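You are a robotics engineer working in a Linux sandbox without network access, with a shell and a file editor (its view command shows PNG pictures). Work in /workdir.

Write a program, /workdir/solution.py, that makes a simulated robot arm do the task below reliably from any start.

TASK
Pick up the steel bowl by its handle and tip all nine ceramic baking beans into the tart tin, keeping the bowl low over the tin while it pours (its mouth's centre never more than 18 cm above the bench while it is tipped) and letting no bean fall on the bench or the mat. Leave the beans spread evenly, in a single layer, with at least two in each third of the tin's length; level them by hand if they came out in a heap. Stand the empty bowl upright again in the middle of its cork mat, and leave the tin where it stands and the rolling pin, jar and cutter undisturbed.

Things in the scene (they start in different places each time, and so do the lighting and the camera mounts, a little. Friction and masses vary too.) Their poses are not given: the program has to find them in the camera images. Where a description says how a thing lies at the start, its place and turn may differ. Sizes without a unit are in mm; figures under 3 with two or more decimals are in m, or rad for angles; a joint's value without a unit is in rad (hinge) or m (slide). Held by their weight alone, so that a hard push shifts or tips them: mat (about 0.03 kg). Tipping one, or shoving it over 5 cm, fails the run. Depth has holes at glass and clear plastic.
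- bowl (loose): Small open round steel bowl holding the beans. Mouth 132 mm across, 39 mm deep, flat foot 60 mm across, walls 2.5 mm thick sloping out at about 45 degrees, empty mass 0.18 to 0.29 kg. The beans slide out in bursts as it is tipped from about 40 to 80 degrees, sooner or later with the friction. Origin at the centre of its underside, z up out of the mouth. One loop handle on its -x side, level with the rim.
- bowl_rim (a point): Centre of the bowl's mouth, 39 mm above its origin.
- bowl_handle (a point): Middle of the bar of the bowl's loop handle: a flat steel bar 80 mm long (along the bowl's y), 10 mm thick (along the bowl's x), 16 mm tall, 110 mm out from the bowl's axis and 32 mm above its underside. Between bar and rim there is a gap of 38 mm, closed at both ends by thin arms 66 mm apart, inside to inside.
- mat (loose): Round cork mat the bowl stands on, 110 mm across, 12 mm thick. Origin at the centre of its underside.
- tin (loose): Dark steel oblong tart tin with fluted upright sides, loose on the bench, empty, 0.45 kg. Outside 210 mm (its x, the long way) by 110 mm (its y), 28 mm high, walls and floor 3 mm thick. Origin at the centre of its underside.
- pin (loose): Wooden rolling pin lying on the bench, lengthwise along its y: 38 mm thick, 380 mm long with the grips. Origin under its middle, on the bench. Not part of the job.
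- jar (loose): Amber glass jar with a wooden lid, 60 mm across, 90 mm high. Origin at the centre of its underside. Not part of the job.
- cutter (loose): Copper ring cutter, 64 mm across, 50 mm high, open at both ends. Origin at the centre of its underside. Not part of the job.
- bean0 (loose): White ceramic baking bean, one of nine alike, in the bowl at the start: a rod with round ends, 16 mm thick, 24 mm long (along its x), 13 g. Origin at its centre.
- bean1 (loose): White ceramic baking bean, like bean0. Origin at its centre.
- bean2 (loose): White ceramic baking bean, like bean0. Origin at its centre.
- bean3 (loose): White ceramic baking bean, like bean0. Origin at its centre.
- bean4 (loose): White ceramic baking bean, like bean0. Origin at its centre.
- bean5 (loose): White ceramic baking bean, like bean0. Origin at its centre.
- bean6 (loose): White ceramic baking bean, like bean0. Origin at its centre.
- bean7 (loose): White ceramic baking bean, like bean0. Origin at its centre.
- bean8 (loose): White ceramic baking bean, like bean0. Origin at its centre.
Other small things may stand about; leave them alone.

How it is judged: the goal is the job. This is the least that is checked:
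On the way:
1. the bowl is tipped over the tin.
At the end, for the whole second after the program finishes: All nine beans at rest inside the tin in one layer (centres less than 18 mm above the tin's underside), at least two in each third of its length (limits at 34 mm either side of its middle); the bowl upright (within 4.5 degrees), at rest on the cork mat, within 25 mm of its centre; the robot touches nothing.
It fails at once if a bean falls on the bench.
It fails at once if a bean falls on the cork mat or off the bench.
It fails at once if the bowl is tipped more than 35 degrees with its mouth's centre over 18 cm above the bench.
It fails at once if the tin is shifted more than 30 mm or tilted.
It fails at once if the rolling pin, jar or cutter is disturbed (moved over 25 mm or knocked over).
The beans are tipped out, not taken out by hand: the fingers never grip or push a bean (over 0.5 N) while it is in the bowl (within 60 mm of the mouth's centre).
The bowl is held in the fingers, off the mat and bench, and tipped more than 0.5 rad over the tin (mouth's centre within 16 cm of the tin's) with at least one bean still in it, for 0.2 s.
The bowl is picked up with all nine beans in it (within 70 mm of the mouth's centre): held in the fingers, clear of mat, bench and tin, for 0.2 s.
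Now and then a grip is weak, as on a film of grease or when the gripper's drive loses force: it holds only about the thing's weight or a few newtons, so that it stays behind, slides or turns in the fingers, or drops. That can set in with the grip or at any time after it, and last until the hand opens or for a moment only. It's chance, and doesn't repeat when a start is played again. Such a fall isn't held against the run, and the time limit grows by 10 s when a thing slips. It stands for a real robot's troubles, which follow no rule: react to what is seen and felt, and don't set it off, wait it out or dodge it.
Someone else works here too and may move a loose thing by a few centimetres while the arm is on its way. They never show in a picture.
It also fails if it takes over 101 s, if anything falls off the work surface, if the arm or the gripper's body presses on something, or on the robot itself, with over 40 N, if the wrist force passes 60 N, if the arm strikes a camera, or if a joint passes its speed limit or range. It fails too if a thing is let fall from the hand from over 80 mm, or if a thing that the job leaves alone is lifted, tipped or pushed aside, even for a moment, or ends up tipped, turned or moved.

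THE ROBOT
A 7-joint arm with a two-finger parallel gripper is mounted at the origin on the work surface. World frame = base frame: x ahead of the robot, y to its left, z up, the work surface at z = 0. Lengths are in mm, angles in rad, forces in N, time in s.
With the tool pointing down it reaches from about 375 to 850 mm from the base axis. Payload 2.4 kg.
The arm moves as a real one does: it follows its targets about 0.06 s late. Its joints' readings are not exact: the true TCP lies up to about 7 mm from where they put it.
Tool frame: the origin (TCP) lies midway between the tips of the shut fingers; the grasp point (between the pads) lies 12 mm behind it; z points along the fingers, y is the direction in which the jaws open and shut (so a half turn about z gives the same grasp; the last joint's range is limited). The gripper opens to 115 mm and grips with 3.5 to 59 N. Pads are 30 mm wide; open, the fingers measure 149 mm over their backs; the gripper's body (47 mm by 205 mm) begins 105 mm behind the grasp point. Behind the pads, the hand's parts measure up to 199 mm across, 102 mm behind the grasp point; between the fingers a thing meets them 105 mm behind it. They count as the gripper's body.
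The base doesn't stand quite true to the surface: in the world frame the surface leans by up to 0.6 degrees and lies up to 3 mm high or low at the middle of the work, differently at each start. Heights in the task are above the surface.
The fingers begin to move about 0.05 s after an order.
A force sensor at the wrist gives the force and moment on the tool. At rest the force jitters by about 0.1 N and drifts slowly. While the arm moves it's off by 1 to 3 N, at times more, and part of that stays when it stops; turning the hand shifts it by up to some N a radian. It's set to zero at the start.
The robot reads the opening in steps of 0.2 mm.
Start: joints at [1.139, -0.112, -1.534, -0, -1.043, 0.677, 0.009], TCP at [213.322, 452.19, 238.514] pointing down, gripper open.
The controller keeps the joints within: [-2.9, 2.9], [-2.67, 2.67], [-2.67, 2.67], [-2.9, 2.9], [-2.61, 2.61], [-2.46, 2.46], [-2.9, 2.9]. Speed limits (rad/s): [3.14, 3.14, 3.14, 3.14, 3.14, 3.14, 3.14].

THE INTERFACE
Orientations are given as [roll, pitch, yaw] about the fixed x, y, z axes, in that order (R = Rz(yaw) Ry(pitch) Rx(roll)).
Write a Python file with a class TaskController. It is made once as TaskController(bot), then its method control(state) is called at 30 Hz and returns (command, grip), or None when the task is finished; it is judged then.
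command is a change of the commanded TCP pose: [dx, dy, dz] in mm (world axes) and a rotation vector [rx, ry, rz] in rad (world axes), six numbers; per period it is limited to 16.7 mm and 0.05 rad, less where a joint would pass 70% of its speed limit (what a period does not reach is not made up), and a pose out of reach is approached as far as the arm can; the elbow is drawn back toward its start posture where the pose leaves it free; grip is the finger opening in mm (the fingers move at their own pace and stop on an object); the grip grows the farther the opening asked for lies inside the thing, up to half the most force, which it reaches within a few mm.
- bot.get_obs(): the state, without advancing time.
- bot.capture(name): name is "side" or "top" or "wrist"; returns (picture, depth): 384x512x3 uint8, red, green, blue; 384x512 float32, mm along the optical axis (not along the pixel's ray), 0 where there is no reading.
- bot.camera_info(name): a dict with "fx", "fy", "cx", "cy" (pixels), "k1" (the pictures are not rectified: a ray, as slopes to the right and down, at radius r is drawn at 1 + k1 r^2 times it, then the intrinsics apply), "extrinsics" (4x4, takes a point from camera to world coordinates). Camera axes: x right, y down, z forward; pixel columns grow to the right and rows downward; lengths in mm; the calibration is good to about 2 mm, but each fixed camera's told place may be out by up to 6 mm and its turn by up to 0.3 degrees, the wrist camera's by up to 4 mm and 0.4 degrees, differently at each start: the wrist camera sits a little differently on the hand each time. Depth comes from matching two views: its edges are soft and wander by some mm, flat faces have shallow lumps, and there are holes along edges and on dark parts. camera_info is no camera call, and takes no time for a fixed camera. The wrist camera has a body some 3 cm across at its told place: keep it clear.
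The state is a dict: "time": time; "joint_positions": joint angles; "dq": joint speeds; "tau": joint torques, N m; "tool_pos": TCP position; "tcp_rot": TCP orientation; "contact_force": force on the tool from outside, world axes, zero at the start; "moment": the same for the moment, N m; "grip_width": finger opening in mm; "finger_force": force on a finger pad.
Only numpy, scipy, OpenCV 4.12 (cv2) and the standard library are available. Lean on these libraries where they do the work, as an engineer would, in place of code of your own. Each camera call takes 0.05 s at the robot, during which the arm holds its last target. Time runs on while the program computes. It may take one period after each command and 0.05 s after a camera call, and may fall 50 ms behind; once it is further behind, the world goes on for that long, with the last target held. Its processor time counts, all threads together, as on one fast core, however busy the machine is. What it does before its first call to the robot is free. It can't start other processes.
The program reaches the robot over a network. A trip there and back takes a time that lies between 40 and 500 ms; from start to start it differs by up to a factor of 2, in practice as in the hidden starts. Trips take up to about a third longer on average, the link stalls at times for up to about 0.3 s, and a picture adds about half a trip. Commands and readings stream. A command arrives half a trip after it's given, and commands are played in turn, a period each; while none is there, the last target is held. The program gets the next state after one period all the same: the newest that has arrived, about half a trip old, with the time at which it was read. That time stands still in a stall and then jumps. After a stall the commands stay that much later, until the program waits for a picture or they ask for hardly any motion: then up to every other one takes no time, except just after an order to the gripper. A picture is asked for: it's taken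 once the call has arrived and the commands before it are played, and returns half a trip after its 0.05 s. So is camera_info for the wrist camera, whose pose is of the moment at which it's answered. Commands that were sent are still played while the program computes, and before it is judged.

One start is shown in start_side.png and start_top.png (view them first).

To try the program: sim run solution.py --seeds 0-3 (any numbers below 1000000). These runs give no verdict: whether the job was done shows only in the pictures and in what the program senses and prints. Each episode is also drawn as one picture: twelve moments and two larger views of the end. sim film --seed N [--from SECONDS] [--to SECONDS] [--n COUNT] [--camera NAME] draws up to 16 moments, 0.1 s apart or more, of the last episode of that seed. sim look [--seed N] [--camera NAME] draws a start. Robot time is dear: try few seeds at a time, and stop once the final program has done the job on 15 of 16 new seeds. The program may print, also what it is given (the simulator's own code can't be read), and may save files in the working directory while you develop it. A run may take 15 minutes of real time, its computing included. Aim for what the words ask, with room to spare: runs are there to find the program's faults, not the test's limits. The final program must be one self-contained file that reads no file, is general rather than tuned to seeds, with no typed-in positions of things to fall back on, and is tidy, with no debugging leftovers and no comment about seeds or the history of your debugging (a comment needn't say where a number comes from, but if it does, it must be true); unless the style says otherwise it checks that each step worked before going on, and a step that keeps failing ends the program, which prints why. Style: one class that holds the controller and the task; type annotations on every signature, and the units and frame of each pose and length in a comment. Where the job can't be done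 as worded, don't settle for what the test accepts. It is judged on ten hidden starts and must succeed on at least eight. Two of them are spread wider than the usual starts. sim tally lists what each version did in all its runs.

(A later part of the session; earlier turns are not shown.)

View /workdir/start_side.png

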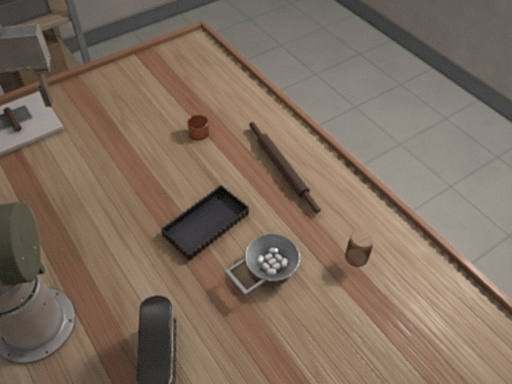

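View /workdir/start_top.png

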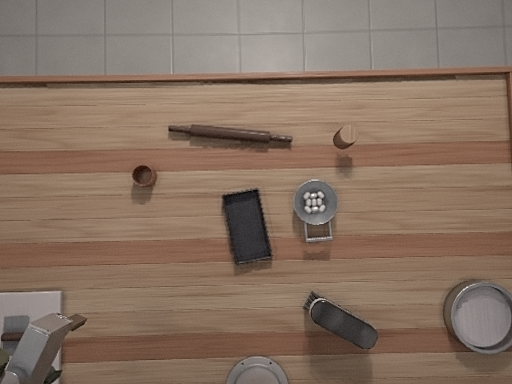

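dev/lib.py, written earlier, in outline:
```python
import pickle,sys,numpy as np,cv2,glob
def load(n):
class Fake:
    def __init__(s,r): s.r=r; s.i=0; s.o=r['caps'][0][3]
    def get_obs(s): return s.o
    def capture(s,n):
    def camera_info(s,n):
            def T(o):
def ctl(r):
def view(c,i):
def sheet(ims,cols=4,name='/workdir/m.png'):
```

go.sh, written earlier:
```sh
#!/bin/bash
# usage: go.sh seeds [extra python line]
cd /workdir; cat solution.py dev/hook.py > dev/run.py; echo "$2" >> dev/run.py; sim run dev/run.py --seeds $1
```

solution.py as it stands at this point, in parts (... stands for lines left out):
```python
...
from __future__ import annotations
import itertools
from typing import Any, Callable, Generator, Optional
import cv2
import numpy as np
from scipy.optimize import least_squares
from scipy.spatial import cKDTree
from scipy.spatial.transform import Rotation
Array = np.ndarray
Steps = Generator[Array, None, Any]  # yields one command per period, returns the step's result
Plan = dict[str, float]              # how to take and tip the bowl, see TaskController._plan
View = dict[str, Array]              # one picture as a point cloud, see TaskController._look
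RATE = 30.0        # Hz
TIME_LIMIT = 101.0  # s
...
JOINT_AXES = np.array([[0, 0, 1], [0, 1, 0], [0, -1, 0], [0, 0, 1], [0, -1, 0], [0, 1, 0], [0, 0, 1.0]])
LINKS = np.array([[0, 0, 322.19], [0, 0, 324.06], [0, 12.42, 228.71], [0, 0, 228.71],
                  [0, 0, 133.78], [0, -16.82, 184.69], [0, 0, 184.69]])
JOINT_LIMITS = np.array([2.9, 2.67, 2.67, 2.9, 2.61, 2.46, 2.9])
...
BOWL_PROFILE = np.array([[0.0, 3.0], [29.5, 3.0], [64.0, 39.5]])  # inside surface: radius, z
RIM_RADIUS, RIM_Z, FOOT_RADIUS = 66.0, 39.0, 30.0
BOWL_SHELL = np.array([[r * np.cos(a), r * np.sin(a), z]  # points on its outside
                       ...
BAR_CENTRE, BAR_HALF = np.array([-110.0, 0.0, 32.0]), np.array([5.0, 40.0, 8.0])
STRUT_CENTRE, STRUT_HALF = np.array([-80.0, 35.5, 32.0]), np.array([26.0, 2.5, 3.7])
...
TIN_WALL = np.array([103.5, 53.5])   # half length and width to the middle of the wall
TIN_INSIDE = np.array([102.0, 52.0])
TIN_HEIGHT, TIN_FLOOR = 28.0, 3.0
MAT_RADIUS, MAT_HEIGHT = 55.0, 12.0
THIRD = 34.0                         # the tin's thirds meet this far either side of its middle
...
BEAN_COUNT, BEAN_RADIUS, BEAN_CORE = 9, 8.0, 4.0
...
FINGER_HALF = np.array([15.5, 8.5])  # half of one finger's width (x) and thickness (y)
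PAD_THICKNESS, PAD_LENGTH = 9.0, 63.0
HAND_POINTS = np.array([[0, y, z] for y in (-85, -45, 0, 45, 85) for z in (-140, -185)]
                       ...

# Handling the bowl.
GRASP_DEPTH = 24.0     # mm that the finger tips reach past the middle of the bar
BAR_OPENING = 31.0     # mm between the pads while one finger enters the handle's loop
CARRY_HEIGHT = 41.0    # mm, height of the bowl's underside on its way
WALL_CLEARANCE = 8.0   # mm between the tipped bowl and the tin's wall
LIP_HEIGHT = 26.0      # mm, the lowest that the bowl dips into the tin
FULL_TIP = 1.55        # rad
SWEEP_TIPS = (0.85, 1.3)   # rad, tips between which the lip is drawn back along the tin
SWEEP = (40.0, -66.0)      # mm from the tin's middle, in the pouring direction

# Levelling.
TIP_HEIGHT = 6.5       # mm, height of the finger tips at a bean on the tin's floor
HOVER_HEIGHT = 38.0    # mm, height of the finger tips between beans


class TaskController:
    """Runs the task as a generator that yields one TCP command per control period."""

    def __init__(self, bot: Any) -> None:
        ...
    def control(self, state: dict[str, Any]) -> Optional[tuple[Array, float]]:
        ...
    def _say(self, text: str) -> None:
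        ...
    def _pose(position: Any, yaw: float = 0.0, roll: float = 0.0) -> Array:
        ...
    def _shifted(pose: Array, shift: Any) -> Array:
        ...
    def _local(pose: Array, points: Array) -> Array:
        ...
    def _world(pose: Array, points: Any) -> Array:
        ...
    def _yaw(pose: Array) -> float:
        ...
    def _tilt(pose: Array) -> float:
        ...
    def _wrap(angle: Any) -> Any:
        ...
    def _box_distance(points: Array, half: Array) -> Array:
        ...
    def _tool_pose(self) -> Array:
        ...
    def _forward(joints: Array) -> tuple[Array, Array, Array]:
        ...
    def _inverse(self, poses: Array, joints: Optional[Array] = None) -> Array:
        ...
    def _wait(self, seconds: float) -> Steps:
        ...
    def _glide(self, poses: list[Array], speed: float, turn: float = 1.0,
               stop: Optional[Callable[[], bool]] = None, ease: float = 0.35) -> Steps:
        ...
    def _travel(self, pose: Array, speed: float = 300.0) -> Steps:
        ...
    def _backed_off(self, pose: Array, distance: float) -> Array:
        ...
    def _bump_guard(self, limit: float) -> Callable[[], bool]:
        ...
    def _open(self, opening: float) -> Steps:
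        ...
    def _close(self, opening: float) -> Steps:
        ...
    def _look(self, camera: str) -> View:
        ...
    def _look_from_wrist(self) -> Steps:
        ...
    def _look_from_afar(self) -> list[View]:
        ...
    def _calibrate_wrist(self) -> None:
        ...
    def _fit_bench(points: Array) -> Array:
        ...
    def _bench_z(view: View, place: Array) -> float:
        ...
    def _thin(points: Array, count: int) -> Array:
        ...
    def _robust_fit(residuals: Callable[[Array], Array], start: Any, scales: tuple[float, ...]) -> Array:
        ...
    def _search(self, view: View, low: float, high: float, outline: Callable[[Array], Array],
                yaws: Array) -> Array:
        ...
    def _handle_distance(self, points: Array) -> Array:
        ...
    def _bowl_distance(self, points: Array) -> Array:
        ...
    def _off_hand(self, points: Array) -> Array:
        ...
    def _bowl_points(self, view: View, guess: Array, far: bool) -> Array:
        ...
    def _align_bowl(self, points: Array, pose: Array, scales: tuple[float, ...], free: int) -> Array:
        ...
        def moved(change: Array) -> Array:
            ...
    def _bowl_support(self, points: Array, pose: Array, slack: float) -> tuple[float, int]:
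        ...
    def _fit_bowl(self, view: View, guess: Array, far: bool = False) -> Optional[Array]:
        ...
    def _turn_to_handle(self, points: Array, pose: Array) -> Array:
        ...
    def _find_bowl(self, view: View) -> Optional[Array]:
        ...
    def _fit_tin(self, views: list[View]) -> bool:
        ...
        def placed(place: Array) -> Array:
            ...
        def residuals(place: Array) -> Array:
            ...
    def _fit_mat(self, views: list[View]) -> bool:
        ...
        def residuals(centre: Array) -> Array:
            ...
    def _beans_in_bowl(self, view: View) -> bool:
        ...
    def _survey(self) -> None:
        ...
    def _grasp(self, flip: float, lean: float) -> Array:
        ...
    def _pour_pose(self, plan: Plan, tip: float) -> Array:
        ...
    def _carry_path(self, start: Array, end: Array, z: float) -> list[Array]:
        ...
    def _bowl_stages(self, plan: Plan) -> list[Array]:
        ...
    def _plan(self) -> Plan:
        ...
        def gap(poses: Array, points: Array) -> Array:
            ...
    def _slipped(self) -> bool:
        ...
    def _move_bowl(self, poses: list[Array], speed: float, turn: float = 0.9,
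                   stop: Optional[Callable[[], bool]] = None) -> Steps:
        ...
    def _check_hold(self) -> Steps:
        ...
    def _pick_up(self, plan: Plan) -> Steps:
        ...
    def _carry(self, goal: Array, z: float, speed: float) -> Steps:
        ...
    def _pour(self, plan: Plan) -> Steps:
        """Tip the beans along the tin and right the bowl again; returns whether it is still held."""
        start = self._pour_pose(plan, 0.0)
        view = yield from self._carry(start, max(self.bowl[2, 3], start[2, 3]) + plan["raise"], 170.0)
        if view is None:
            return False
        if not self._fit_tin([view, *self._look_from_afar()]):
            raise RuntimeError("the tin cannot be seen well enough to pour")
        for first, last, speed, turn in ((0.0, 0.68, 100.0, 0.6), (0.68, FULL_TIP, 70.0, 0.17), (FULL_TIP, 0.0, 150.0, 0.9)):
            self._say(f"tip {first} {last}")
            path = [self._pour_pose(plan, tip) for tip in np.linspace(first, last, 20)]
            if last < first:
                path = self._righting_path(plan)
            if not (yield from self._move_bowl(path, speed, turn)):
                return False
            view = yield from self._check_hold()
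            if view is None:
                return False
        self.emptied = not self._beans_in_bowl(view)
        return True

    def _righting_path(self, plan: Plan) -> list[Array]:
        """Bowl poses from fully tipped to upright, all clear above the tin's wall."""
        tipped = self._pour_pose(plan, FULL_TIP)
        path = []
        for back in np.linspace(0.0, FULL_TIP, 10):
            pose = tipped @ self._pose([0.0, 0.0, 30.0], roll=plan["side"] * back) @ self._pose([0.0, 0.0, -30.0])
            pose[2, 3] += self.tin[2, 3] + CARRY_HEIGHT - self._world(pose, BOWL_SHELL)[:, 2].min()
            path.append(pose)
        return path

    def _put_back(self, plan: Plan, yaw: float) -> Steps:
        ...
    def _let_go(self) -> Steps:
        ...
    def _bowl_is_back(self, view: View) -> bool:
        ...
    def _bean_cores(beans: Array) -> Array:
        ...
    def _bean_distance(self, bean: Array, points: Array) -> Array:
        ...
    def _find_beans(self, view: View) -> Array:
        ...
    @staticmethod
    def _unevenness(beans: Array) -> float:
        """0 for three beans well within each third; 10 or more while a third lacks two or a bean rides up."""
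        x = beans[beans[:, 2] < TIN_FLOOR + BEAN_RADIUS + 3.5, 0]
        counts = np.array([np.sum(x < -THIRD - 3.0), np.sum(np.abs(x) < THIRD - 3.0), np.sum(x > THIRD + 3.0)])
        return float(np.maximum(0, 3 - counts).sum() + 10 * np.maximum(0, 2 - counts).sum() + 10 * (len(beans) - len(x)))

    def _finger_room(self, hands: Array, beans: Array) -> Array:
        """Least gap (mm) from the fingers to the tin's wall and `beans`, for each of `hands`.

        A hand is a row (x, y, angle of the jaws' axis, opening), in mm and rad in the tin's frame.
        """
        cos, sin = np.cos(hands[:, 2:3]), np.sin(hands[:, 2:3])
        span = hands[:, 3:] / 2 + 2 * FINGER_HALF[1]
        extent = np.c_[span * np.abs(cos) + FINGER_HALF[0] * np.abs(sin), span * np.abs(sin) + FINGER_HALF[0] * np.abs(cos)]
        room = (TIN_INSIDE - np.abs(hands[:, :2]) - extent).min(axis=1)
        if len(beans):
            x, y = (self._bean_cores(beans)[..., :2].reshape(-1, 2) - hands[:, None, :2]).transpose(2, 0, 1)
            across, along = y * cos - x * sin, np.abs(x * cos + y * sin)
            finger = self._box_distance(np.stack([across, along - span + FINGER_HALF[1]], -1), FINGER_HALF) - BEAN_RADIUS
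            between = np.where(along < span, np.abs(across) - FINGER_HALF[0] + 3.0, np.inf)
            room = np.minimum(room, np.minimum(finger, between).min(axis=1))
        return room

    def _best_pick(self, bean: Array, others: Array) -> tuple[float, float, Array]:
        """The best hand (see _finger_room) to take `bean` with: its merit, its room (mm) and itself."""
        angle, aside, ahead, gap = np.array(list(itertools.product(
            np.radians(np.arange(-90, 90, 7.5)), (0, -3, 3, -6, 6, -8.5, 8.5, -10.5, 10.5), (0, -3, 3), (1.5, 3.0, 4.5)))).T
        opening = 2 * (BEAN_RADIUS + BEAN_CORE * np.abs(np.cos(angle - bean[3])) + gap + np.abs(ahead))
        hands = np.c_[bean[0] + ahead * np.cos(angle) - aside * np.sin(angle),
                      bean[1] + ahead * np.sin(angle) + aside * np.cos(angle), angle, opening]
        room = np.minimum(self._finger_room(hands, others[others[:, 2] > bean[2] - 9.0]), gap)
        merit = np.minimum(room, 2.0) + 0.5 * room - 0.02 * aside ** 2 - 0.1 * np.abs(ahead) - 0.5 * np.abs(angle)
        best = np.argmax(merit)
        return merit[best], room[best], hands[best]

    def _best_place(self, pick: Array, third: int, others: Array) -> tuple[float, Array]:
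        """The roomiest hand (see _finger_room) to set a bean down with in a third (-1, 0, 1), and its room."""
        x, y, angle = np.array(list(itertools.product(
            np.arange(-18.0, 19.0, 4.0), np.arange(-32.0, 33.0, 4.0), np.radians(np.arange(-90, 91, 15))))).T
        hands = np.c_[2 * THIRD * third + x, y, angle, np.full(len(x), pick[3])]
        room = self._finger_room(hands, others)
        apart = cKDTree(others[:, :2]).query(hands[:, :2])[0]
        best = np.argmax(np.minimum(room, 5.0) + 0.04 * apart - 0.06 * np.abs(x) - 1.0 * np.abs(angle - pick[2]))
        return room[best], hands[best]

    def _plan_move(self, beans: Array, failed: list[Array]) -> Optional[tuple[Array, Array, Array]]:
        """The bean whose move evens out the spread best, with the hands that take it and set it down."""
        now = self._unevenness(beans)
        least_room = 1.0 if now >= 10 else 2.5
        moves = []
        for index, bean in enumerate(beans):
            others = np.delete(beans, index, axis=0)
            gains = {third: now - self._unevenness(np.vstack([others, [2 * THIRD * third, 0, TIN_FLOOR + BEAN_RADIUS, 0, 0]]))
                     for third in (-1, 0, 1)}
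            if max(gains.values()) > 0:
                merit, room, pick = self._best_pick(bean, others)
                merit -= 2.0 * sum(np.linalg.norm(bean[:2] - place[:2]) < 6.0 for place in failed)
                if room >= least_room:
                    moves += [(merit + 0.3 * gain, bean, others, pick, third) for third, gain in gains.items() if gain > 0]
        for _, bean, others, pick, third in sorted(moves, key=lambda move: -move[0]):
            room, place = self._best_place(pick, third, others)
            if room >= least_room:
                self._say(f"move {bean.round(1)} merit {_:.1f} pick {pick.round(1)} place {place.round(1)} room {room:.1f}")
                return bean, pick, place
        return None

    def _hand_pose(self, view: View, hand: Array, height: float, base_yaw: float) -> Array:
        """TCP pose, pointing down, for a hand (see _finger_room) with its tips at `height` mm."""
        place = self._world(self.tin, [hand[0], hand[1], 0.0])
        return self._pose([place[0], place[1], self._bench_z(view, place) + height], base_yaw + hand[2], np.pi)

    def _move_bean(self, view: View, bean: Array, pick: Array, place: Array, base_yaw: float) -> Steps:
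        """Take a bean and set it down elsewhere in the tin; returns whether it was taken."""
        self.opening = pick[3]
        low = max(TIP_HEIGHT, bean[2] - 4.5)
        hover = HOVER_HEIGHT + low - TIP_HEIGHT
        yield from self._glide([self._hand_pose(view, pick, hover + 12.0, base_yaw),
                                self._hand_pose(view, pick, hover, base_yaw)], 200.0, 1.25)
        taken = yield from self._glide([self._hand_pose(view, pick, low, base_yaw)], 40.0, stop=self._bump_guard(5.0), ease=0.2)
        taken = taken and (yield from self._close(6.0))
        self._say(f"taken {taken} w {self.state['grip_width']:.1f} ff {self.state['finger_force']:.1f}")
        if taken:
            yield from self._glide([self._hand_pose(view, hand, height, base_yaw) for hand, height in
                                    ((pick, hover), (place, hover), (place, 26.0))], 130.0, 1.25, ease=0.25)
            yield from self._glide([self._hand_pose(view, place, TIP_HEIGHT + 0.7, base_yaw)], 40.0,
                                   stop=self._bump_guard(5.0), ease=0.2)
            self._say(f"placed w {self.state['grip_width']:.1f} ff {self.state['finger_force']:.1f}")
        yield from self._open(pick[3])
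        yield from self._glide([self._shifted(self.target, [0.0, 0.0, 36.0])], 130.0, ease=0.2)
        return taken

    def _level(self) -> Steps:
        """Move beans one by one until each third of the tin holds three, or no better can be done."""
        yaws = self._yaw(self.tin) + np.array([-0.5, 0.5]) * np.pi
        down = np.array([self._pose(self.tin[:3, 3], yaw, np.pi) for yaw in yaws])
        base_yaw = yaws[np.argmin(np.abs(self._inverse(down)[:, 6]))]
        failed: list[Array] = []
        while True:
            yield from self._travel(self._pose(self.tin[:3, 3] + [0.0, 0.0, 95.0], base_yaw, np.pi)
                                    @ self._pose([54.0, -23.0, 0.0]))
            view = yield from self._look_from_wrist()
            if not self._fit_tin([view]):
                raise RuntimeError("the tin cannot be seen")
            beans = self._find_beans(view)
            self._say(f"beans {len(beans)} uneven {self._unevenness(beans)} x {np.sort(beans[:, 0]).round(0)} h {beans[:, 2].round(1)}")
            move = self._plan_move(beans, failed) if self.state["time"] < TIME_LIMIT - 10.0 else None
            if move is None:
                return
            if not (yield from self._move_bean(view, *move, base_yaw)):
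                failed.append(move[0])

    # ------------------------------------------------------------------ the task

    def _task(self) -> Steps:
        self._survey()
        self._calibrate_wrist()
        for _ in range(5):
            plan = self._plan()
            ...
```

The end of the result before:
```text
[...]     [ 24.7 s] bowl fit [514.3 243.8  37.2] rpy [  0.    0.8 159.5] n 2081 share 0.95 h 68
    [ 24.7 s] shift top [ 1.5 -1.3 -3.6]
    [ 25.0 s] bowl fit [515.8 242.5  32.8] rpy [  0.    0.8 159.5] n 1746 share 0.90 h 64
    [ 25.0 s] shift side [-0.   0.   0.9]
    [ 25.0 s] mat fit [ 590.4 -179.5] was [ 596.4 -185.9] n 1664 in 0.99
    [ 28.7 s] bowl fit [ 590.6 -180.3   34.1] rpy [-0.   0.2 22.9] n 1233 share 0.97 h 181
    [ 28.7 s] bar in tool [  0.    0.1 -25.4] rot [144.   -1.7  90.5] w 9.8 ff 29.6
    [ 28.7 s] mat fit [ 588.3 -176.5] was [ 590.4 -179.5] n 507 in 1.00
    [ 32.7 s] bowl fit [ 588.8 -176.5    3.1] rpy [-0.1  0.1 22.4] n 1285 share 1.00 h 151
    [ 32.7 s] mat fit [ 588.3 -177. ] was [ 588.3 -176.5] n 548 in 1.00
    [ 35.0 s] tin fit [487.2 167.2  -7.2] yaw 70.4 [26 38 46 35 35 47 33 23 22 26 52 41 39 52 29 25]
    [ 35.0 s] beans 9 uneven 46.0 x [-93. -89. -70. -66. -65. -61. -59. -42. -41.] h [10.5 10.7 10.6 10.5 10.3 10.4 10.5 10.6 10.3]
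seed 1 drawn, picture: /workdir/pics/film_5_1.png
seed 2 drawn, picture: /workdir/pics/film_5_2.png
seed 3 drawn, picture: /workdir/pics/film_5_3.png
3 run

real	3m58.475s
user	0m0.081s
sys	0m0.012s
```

```bash
cd /workdir/dev; cat > tins.py <<'E'
from lib import *
ims=[]
for n in sys.argv[1:]:
    r=load(n);ts=[t for t,s in r['say'] if s.startswith('beans')]
    ims+=[pic(c)[20:300,60:460] for c in r['caps'] if c[0]=='wrist' and any(abs(c[3]['time']-t)<0.05 for t in ts)]
sheet(ims,4)
E
python3 tins.py r1815444 r1815374 r1815370; cd ..; sim film --seed 3 --from 16.5 --to 21 --n 16 --camera side
```

View /workdir/m.png

```text
picture: /workdir/pics/part_1_3.png
```

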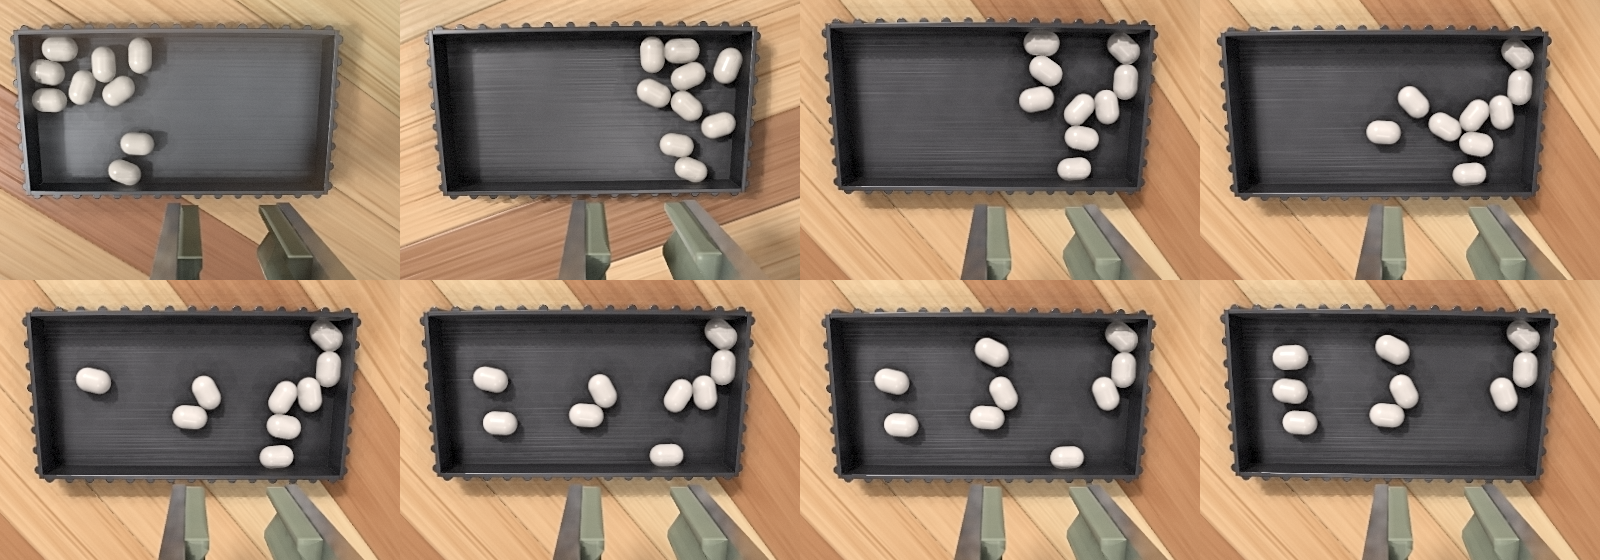

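View /workdir/pics/part_1_3.png

```bash
cd /workdir/dev; cat > pourf.py <<'E'
from lib import *
from scipy.spatial.transform import Rotation as R
ims=[]
for n in sys.argv[1:]:
    r=load(n);t0=[t for t,s in r['say'] if s.startswith('tip 0.6')][0];t1=[t for t,s in r['say'] if s.startswith('tip 1.')][0]
    held=[c for c in r['caps'] if c[3]['time']>t0+.5][0][4]['held']
    a=np.full((400,900,3),255,np.uint8);rows=[]
    for s,T,g in r['log']:
        if t0<s['time']<t1:
            M=R.from_euler('xyz',s['tcp_rot']).as_matrix();tip=np.degrees(np.arccos((M@held[:3,:3])[2,2]));rows.append([s['time'],tip,s['contact_force'][2],*(M.T@s['moment'])])
    A=np.array(rows);X=((A[:,1]-35)*16).astype(int)
    for g in range(40,90,5):cv2.line(a,((g-35)*16,0),((g-35)*16,400),(200,200,200));cv2.putText(a,str(g),((g-35)*16,390),0,.5,(0,0,0))
    for col,k,c in ((2,40,(0,0,0)),(3,600,(0,0,255)),(4,600,(0,160,0)),(5,1500,(255,0,0))):
        y=A[:,col]
        if col==4:y=y-np.polyval(np.polyfit(np.sin(np.radians(A[:,1]-37)),y,1),np.sin(np.radians(A[:,1]-37)))
        cv2.polylines(a,[np.c_[X,(col*80-100-(y-np.median(y))*k)].astype(np.int32)],False,c)
    print(n,[(round(A[i,0],1),round(A[i,1])) for i in range(0,len(A),15)]);ims.append(a)
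sheet(ims,2)
E
python3 pourf.py r1815444 r1815374 r1815370 | sed 's/np.float64//g'
```

View /workdir/m.png

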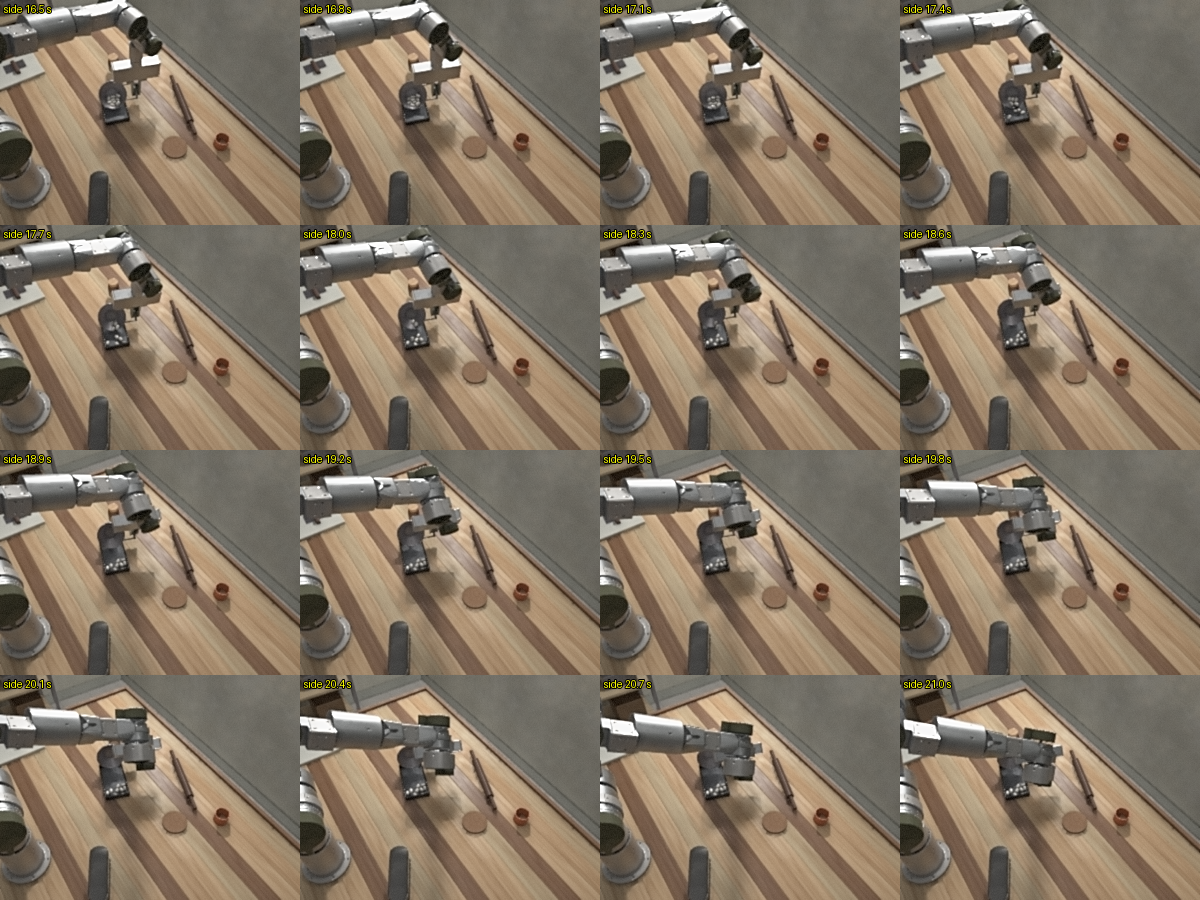

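```text
r1815444 [((13.5), 39), ((14.0), 39), ((14.5), 44), ((15.0), 49), ((15.5), 54), ((16.0), 59), ((16.5), 63), ((17.0), 68), ((17.5), 73), ((18.0), 78), ((18.5), 83), ((19.0), 88)]
r1815374 [((15.6), 39), ((16.1), 39), ((16.6), 44), ((17.1), 48), ((17.6), 53), ((18.1), 58), ((18.6), 63), ((19.1), 68), ((19.6), 73), ((20.1), 77), ((20.6), 82), ((21.1), 87)]
r1815370 [((14.7), 39), ((15.2), 39), ((15.7), 44), ((16.2), 49), ((16.7), 54), ((17.2), 58), ((17.7), 63), ((18.2), 68), ((18.7), 72), ((19.2), 77), ((19.7), 82), ((20.2), 87)]
```

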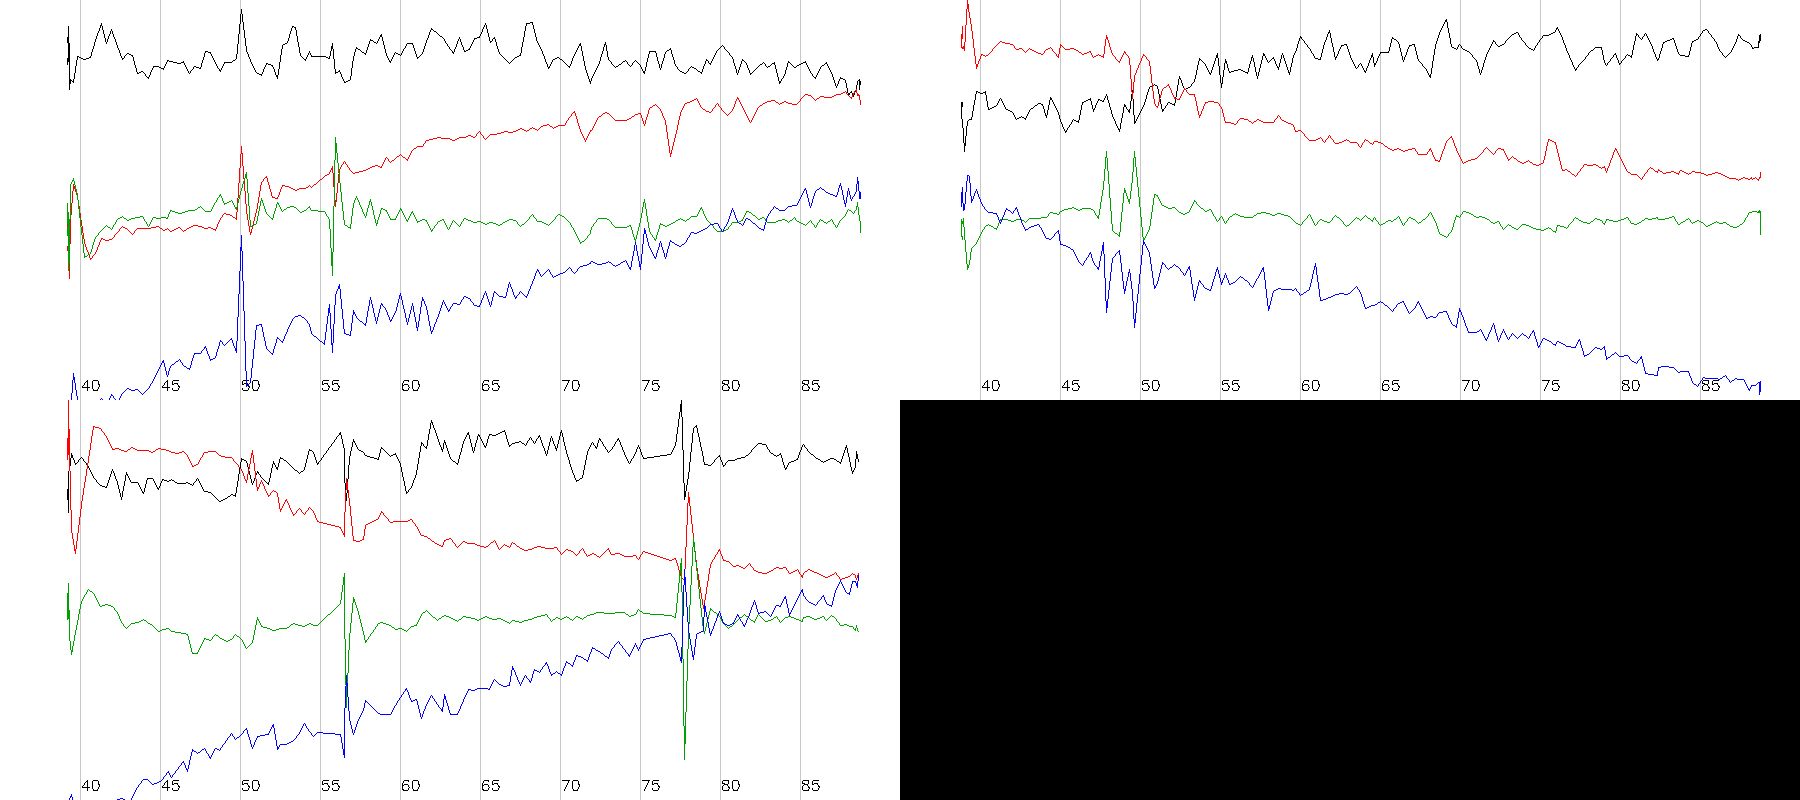

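```bash
cd /workdir; python3 - <<'E'
s=open('solution.py').read()
s=s.replace('''FULL_TIP = 1.55        # rad
SWEEP_TIPS = (0.85, 1.3)   # rad, tips between which the lip is drawn back along the tin
SWEEP = (40.0, -66.0)      # mm from the tin's middle, in the pouring direction
''','''SAFE_TIP, FULL_TIP = 0.66, 1.5   # rad: the beans stay in the bowl at the one, are all out at the other
SWEEP_TIPS = (0.80, 0.89, 1.02)  # rad, tips through which the lip is drawn back along the tin
SWEEP = (25.0, -25.0, -70.0)     # mm, the lip's place then: from the tin's middle, in the pouring direction
''')
a=s.index("        for first, last, speed, turn in ((0.0, 0.68");b=s.index("    def _righting_path")
s=s[:a]+'''        for first, last, speed, turn in ((0.0, SAFE_TIP, 100.0, 0.6), (SAFE_TIP, SWEEP_TIPS[0], 60.0, 0.25),
                                         (SWEEP_TIPS[0], SWEEP_TIPS[-1], 20.0, 0.1),
                                         (SWEEP_TIPS[-1], FULL_TIP, 70.0, 0.25)):
            self._say(f"tip {first} {last}")
            path = [self._pour_pose(plan, tip) for tip in np.linspace(first, last, 15)]
            if not (yield from self._move_bowl(path, speed, turn)):
                return False
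            if last in (SAFE_TIP, FULL_TIP) and (yield from self._check_hold()) is None:
                return False
        if not (yield from self._move_bowl(self._righting_path(plan), 150.0)):
            return False
        view = yield from self._check_hold()
        self.emptied = view is not None and not self._beans_in_bowl(view)
        return view is not None

'''+s[b:]
a=s.index("    def _finger_room");b=s.index("    def _hand_pose")
s=s[:a]+'''    def _finger_room(self, hands: Array, beans: Array) -> Array:
        """Room (mm) that each of `hands` has to spare among the tin's wall and `beans`.

        A hand is a row (x, y, angle of the jaws' axis, opening), in mm and rad in the tin's frame.
        At no room, it keeps WALL_GAP from the wall or rolls a bean aside by NUDGE.
        """
        cos, sin = np.cos(hands[:, 2:3]), np.sin(hands[:, 2:3])
        span = hands[:, 3:] / 2 + 2 * FINGER_HALF[1]
        extent = span * np.abs(np.c_[cos, sin]) + FINGER_HALF[0] * np.abs(np.c_[sin, cos])
        room = 2.0 * ((TIN_INSIDE - np.abs(hands[:, :2]) - extent).min(axis=1) - WALL_GAP)
        if len(beans):
            x, y = (self._bean_cores(beans)[..., :2].reshape(-1, 2) - hands[:, None, :2]).transpose(2, 0, 1)
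            across, along = y * cos - x * sin, np.abs(x * cos + y * sin)
            finger = self._box_distance(np.stack([across, along - span + FINGER_HALF[1]], -1), FINGER_HALF)
            between = np.where(along < span, np.abs(across) - FINGER_HALF[0] + 3.0, np.inf)
            room = np.minimum(room, np.minimum(finger - BEAN_RADIUS + NUDGE, between).min(axis=1))
        return room

    def _best_pick(self, group: Array, others: Array) -> tuple[float, float, Array]:
        """The best hand (see _finger_room) to take a `group` of beans with: its merit, its room, itself."""
        angle, aside, gap_a, gap_b = np.array(list(itertools.product(
            np.radians(np.arange(-90, 90, 7.5)), (0, -3, 3, -6, 6, -8.5, 8.5, -10.5, 10.5), (0.0, 2.0, 4.5), (0.0, 2.0, 4.5)))).T
        jaws, pads = np.c_[np.cos(angle), np.sin(angle)], np.c_[-np.sin(angle), np.cos(angle)]
        along = jaws @ self._bean_cores(group)[..., :2].reshape(-1, 2).T
        across = pads @ group[:, :2].T
        low, high = along.min(axis=1) - BEAN_RADIUS - gap_a, along.max(axis=1) + BEAN_RADIUS + gap_b
        middle = across.mean(axis=1) + aside
        hands = np.c_[jaws * (low + high)[:, None] / 2 + pads * middle[:, None], angle, high - low]
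        off_centre = np.abs(across - middle[:, None]).max(axis=1)
        room = np.minimum(self._finger_room(hands, others[others[:, 2] > group[:, 2].min() - 9.0]),
                          np.minimum(gap_a, gap_b) + NUDGE)
        room[off_centre > 11.0] = -np.inf
        merit = 2.0 * np.minimum(room, 2.5) + 0.5 * room - 0.02 * off_centre ** 2 - 0.5 * np.abs(angle)
        best = np.argmax(merit)
        return merit[best], room[best], hands[best]

    def _best_place(self, pick: Array, third: int, others: Array) -> tuple[float, Array]:
        """The room at the best hand (see _finger_room) to set beans down with in a third, and that hand."""
        x, y, angle = np.array(list(itertools.product(
            np.arange(-18.0, 19.0, 4.0), np.arange(-32.0, 33.0, 4.0), np.radians(np.arange(-90, 91, 15))))).T
        hands = np.c_[2 * THIRD * third + x, y, angle, np.full(len(x), pick[3])]
        room = self._finger_room(hands, others)
        apart = cKDTree(others[:, :2]).query(hands[:, :2])[0]
        best = np.argmax(np.minimum(room, 6.0) + 0.04 * apart - 0.06 * np.abs(x) - np.abs(angle - pick[2]))
        return room[best], hands[best]

    def _plan_move(self, beans: Array, failed: list[Array]) -> Optional[tuple[Array, Array, Array]]:
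        """The one or two beans whose move evens the spread best, with the hands that take and leave them."""
        now = self._unevenness(beans)
        least_room = 0.0 if now >= 10 else 1.5
        groups = [[index] for index in range(len(beans))]
        groups += [list(pair) for pair in cKDTree(beans[:, :3]).query_pairs(28.0)]
        moves = []
        for indices in groups:
            group, others = beans[indices], np.delete(beans, indices, axis=0)
            gains = {third: now - self._unevenness(np.vstack(
                [others] + len(group) * [[2 * THIRD * third, 0.0, TIN_FLOOR + BEAN_RADIUS, 0.0, 0.0]]))
                for third in (-1, 0, 1)}
            if max(gains.values()) > 0:
                merit, room, pick = self._best_pick(group, others)
                merit -= 4.0 * (len(group) - 1) + 3.0 * sum(np.linalg.norm(pick[:2] - hand[:2]) < 8.0 for hand in failed)
                if room >= least_room:
                    moves += [(merit + 0.3 * gain - 0.5 * (third == 0), group, others, pick, third)
                              for third, gain in gains.items() if gain > 0]
        for _, group, others, pick, third in sorted(moves, key=lambda move: -move[0]):
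            room, place = self._best_place(pick, third, others)
            if room >= least_room:
                self._say(f"move {group[:, :2].round(1).tolist()} merit {_:.1f} pick {pick.round(1)} place {place.round(1)} room {room:.1f}")
                return group, pick, place
        return None

    def _plan_drag(self, beans: Array) -> tuple[Array, Array, float]:
        """Shut hands (see _finger_room) between which to drag a bean clear of the rest, and its top's height."""
        thirds = np.digitize(beans[:, 0], [-THIRD, THIRD]) - 1
        counts = np.bincount(thirds + 1, minlength=3)
        crowded, sparse = np.argmax(counts) - 1, np.argmin(counts) - 1
        toward = 1.0 if sparse > crowded else -1.0
        bean = max(beans, key=lambda b: 10.0 * b[2] * (b[2] > TIN_FLOOR + BEAN_RADIUS + 3.5)
                   + (toward * b[0] - 0.15 * abs(b[1]) if abs(b[0] - 2 * THIRD * crowded) < THIRD + 3.0 else -200.0))
        limits = TIN_INSIDE - FINGER_HALF[0] - 5.0
        start = np.clip(bean[:2] + [-8.0 * toward, -np.copysign(8.5, bean[1])], -limits, limits)
        end = np.clip(start + [40.0 * toward, -0.3 * start[1]], -limits, limits)
        return np.r_[start, np.pi / 2, 0.0], np.r_[end, np.pi / 2, 0.0], bean[2] + BEAN_RADIUS

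'''+s[b:]
s=s.replace('''    def _move_bean(self, view: View, bean: Array, pick''','''    def _drag_beans(self, view: View, start: Array, end: Array, top: float, base_yaw: float) -> Steps:
        """Lay the shut finger tips lightly on beans whose tops are `top` mm high and roll them along."""
        self.opening = 0.0
        yield from self._glide([self._hand_pose(view, start, height, base_yaw)
                                for height in (HOVER_HEIGHT + 12.0, top + 3.5)], 130.0, 1.25)
        yield from self._wait(0.3)
        self._say(f"drag {start.round(1)} {end.round(1)} {top:.1f}")
        yield from self._glide([self._hand_pose(view, start, top - 3.0, base_yaw)], 3.5,
                               stop=self._bump_guard(1.5), ease=0.1)
        height = self.target[2, 3] - self._bench_z(view, self.target[:3, 3])
        self._say(f"touch {height:.1f}")
        yield from self._glide([self._hand_pose(view, end, height, base_yaw)], 45.0, stop=self._bump_guard(15.0))
        yield from self._glide([self._shifted(self.target, [0.0, 0.0, 25.0])], 100.0, ease=0.2)

    def _move_beans(self, view: View, group: Array, pick''').replace("bean[2] - 4.5","group[:, 2].min() - 4.5").replace('"""Take a bean and set it down elsewhere in the tin; returns whether it was taken."""','"""Take a `group` of beans and set it down elsewhere in the tin; returns whether it was taken."""')
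a=s.index("            move = self._plan_move(beans, failed) if");b=s.index("    # ------------------------------------------------------------------ the task")
s=s[:a]+'''            if self.state["time"] > TIME_LIMIT - 10.0:
                return
            move = self._plan_move(beans, failed)
            if move is not None:
                if not (yield from self._move_beans(view, *move, base_yaw)):
                    failed.append(move[1])
            elif self._unevenness(beans) >= 10:
                yield from self._drag_beans(view, *self._plan_drag(beans), base_yaw)
            else:
                return

'''+s[b:]
s=s.replace('''HOVER_HEIGHT = 38.0 ''','''WALL_GAP = 2.0         # mm, the least between a finger and the tin's wall
NUDGE = 1.5            # mm, the most that a finger may roll a bean aside on its way down
HOVER_HEIGHT = 38.0 ''')
open('solution.py','w').write(s)
E
cd dev; cat > t3.py <<'E'
from lib import *
import time
for n in sys.argv[1:]:
    r=load(n);c=ctl(r);c._say=print
    ts=[t for t,s in r['say'] if s.startswith('beans')]
    c.bot.i=1;c._calibrate_wrist()
    for i,cap in enumerate(r['caps']):
        if cap[0]=='wrist' and any(abs(cap[3]['time']-t)<.05 for t in ts):
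            v=view(c,i);c._fit_tin([v]);b=c._find_beans(v);t=time.process_time();m=c._plan_move(b,[]);print(m is None,time.process_time()-t,c._plan_drag(b))
E
python3 t3.py r1815444 r1815374
```

```bash
cd /workdir; cat > f.sh <<'E'
#!/bin/bash
# run, keep the full log, show the main lines
./go.sh "$1" "$2" > last.log; cat last.log >> all.log; grep -vE "bowl fit|shift (top|side)|tin fit|mat fit|\] tip|bar in tool|placed w|wrist error" last.log | cut -c1-260
E
chmod +x f.sh; ./f.sh 3-6
```

```text
wrist error [ 1.48  2.67 -0.01] [1545, 497, 957, 621] 17.34
tin fit [ 489.3 -110.8   -3.1] yaw 122.7 [19 34 53 39 33 54 40 29 18 31 50 38 35 48 32 24]
move [[38.6, 42.8], [27.9, 22.5]] merit 4.1 pick [33.1 32.6  0.  43.4] place [-58.   28.    0.   43.4] room 6.6
False 0.22756084199999993 (array([48.98, -6.25,  1.57,  0.  ]), array([ 8.98, -4.37,  1.57,  0.  ]), np.float64(18.484611011442137))
wrist error [ 0.11 -0.16 -0.83] [1578, 505, 587, 676] 17.51
tin fit [487.2 167.2  -7.1] yaw 70.4 [26 38 46 35 35 47 33 23 22 26 52 41 39 52 29 25]
move [[-42.2, -12.0]] merit 2.1 pick [-33.3  -6.4  -0.9  25.4] place [66.  12.  -1.  25.4] room 9.0
False 0.22056224000000046 (array([-50.2 ,  -3.52,   1.57,   0.  ]), array([-10.2 ,  -2.46,   1.57,   0.  ]), np.float64(18.506760856626837))
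```

```text
seed 3: ran (51.6 s, 0.59 s of it while the program computed)
  peaks (forces smoothed over 0.04 s; joint_speed as a share of its limit): {'wrist_N': 8.78, 'joint_speed': 0.38}
  printed:
    REC /workdir/data/r1855498.pkl
    [  0.5 s] plan {'side': 1.0, 'heading': 3.141592653589793, 'skew': 0.0, 'raise': 0.0, 'flip': 1.0, 'lean': 0.65} cost [1.19 1.37 2.21 2.38] {'joint range': 2.33, 'reach': 2.69, 'own base': 3.41, 'wrist height': 1.53, 'hand': 1.24, 'bowl': 2.12}
    [ 38.0 s] beans 9 uneven 23.0 x [-65. -53. -43. -33. -21. -20. -16.   8.  29.] h [10.7 10.6 10.5 10.6 10.9 10.4 10.5 10.2 10.3]
    [ 38.0 s] move [[28.5, -21.4]] merit 11.2 pick [ 28.5 -21.4  -0.1  32.7] place [ 62.  -28.    0.   32.7] room 9.3
    [ 40.4 s] taken True w 21.7 ff 29.5
    [ 44.0 s] beans 9 uneven 12.0 x [-65. -53. -43. -34. -21. -21. -16.   8.  63.] h [11.  10.7 10.5 10.3 10.6 10.5 10.5 10.3 10.4]
    [ 44.0 s] move [[-20.7, 3.3]] merit 9.7 pick [-20.7   3.3  -0.7  27.5] place [66.  28.   0.  27.5] room 6.5
    [ 46.4 s] taken True w 21.7 ff 29.5
    [ 50.2 s] beans 9 uneven 1.0 x [-65. -53. -43. -33. -21. -16.   8.  62.  63.] h [10.7 10.6 10.4 10.5 10.4 10.4 10.4 10.2 10.3]
seed 4: ran (66.28 s, 0.73 s of it while the program computed)
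  peaks (forces smoothed over 0.04 s; joint_speed as a share of its limit): {'wrist_N': 5.91, 'joint_speed': 0.54}
  printed:
    REC /workdir/data/r1855471.pkl
    [  0.5 s] plan {'side': -1.0, 'heading': 2.641592653589793, 'skew': -0.5, 'raise': 0.0, 'flip': 1.0, 'lean': 0.65} cost [2.66 3.   3.25 3.36] {'joint range': 1.23, 'reach': 2.2, 'own base': 2.6, 'wrist height': 1.37, 'hand': inf, 'bowl': 1.32}
    [  8.1 s] SLIP w 9.9 ff 7.3
    [ 10.3 s] plan {'side': -1.0, 'heading': 2.641592653589793, 'skew': -0.5, 'raise': 0.0, 'flip': 1.0, 'lean': 0.65} cost [2.65 2.98 3.24 3.35] {'joint range': 1.36, 'reach': 2.2, 'own base': 2.6, 'wrist height': 1.42, 'hand': inf, 'bowl': 1.35}
    [ 44.9 s] beans 9 uneven 24.0 x [-78. -62. -27. -19.  -5.  12.  28.  32.  33.] h [10.4 10.1 10.6 10.2 10.6 10.2 10.3 10.3 10.3]
    [ 44.9 s] move [[-5.1, -5.3]] merit 10.9 pick [-5.1 -5.3 -0.8 29. ] place [70.  -8.  -1.3 29. ] room 6.5
    [ 47.6 s] taken True w 17.8 ff 29.5
    [ 52.1 s] beans 9 uneven 13.0 x [-79. -62. -26. -19.  12.  29.  32.  34.  73.] h [10.6 10.6 10.3 10.4 10.3 10.8 10.2 10.3 10.2]
    [ 52.1 s] move [[-26.5, -22.9]] merit 11.0 pick [-27.3 -20.    0.3  27. ] place [62.   8.   0.5 27. ] room 3.9
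    [ 54.4 s] taken True w 16.1 ff 29.5
    [ 58.6 s] beans 9 uneven 2.0 x [-78. -62. -19.  12.  29.  32.  33.  72.  88.] h [10.2 10.7 10.2 10.5 10.5 10.4 10.4 10.2 10.1]
    [ 58.6 s] move [[33.4, -30.8]] merit 3.8 pick [ 33.  -27.8   0.1  22.3] place [-66.  -28.    0.   22.3] room 8.2
    [ 61.0 s] taken True w 19.5 ff 29.5
    [ 64.8 s] beans 9 uneven 1.0 x [-79. -62. -53. -19.  12.  28.  32.  74.  88.] h [10.2 10.8 10.6 10.4 10.6 10.2 10.3 10.4 10.4]
seed 5: ran (65.35 s, 0.81 s of it while the program computed)
  peaks (forces smoothed over 0.04 s; joint_speed as a share of its limit): {'wrist_N': 30.19, 'joint_speed': 0.55}
  printed:
    REC /workdir/data/r1855501.pkl
    [  0.5 s] plan {'side': -1.0, 'heading': 3.141592653589793, 'skew': 0.0, 'raise': 0.0, 'flip': 1.0, 'lean': 0.65} cost [1.39 2.35 2.66 2.73] {'joint range': 1.04, 'reach': 1.84, 'own base': 2.04, 'wrist height': 1.34, 'hand': inf, 'bowl': 0.93}
    [ 37.5 s] beans 9 uneven 35.0 x [-65. -16. -12.   1.   7.   9.  12.  26.  34.] h [10.4 10.3 10.6 10.2 10.4 10.4 10.4 10.2 10.4]
    [ 37.5 s] move [[-15.7, 5.6], [-12.3, -14.9]] merit 6.0 pick [-22.5  -3.3  -1.6  45.3] place [70.   4.  -1.6 45.3] room 11.1
    [ 40.9 s] taken False w 6.0 ff 0.0
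    [ 43.9 s] beans 9 uneven 24.0 x [-65.  -0.   1.   8.   8.  12.  21.  34.  38.] h [10.6 10.6 10.6 10.7 10.6 10.5 10.6 10.4 10.4]
    [ 43.9 s] move [[-0.1, -3.9], [20.7, 11.9]] merit 7.2 pick [ 9.6  3.7  0.4 55.1] place [-50.   -8.    0.5  55.1] room 7.3
    [ 46.4 s] taken True w 30.2 ff 29.5
    [ 50.2 s] beans 9 uneven 13.0 x [-86. -66. -20.  -4.   8.  12.  18.  34.  38.] h [10.6 10.8 10.4 10.5 10.6 10.4 10.5 10.2 10.4]
    [ 50.2 s] move [[-19.5, 10.8]] merit 10.5 pick [-19.5  10.8  -0.7  32.8] place [62.  12.  -0.8 32.8] room 6.9
    [ 52.7 s] taken True w 21.9 ff 29.5
    [ 57.0 s] beans 9 uneven 2.0 x [-86. -66.  -3.   8.  12.  18.  34.  38.  63.] h [10.6 10.3 10.6 10.4 10.5 10.6 10.2 10.3 10.5]
    [ 57.0 s] move [[12.2, 31.9]] merit 5.5 pick [14.4 23.7  0.3 32.1] place [-50.  -12.    1.3  32.1] room 4.1
    [ 59.1 s] taken True w 20.2 ff 29.5
    [ 63.9 s] beans 9 uneven 1.0 x [-86. -66. -56.  -4.   8.  17.  34.  38.  63.] h [10.5 10.5 10.5 10.8 10.4 10.6 10.5 10.5 10.3]
seed 6: ran (57.93 s, 0.69 s of it while the program computed)
  peaks (forces smoothed over 0.04 s; joint_speed as a share of its limit): {'wrist_N': 6.78, 'joint_speed': 0.41}
  printed:
    REC /workdir/data/r1855458.pkl
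    [  0.5 s] plan {'side': -1.0, 'heading': 0.0, 'skew': 0.0, 'raise': 0.0, 'flip': 1.0, 'lean': 0.42} cost [2.1  2.7  2.79 2.83] {'joint range': 0.8, 'reach': 3.93, 'own base': 1.02, 'wrist height': 0.74, 'hand': inf, 'bowl': inf}
    [ 35.6 s] beans 9 uneven 35.0 x [-41. -35. -30. -14.  -3.  12.  19.  20.  21.] h [10.5 10.4 10.3 10.2 10.2 10.  10.1 10.2 10.1]
    [ 35.6 s] move [[21.4, -41.8]] merit 8.0 pick [ 21.4 -33.3   0.   25.6] place [-70.    8.    1.3  25.6] room 7.4
    [ 37.8 s] taken True w 17.5 ff 29.4
    [ 42.8 s] beans 9 uneven 24.0 x [-58. -41. -34. -30. -15.  -4.  12.  18.  19.] h [10.7 10.7 10.5 10.8 10.5 10.4 10.6 10.5 10.5]
    [ 42.8 s] move [[19.4, -6.2]] merit 8.5 pick [ 25.8 -14.6   0.7  33. ] place [66. -8.  1. 33.] room 7.7
    [ 45.4 s] taken True w 22.2 ff 29.5
    [ 49.5 s] beans 9 uneven 13.0 x [-58. -40. -34. -30. -14.  -4.  12.  19.  56.] h [10.6 10.5 10.4 10.6 10.2 10.5 10.1 10.1 10.5]
    [ 49.5 s] move [[18.9, 15.9]] merit 7.1 pick [28.6 11.7  1.  28.7] place [62.  28.   0.  28.7] room 8.2
    [ 52.4 s] taken True w 20.5 ff 29.5
    [ 56.5 s] beans 9 uneven 2.0 x [-58. -41. -35. -30. -14.  -9.  10.  54.  56.] h [10.6 10.5 10.5 10.3 10.4 10.3 10.4 10.4 10.3]
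seed 3 drawn, picture: /workdir/pics/film_9_3.png
seed 4 drawn, picture: /workdir/pics/film_9_4.png
seed 5 drawn, picture: /workdir/pics/film_9_5.png
seed 6 drawn, picture: /workdir/pics/film_9_6.png
4 run
```

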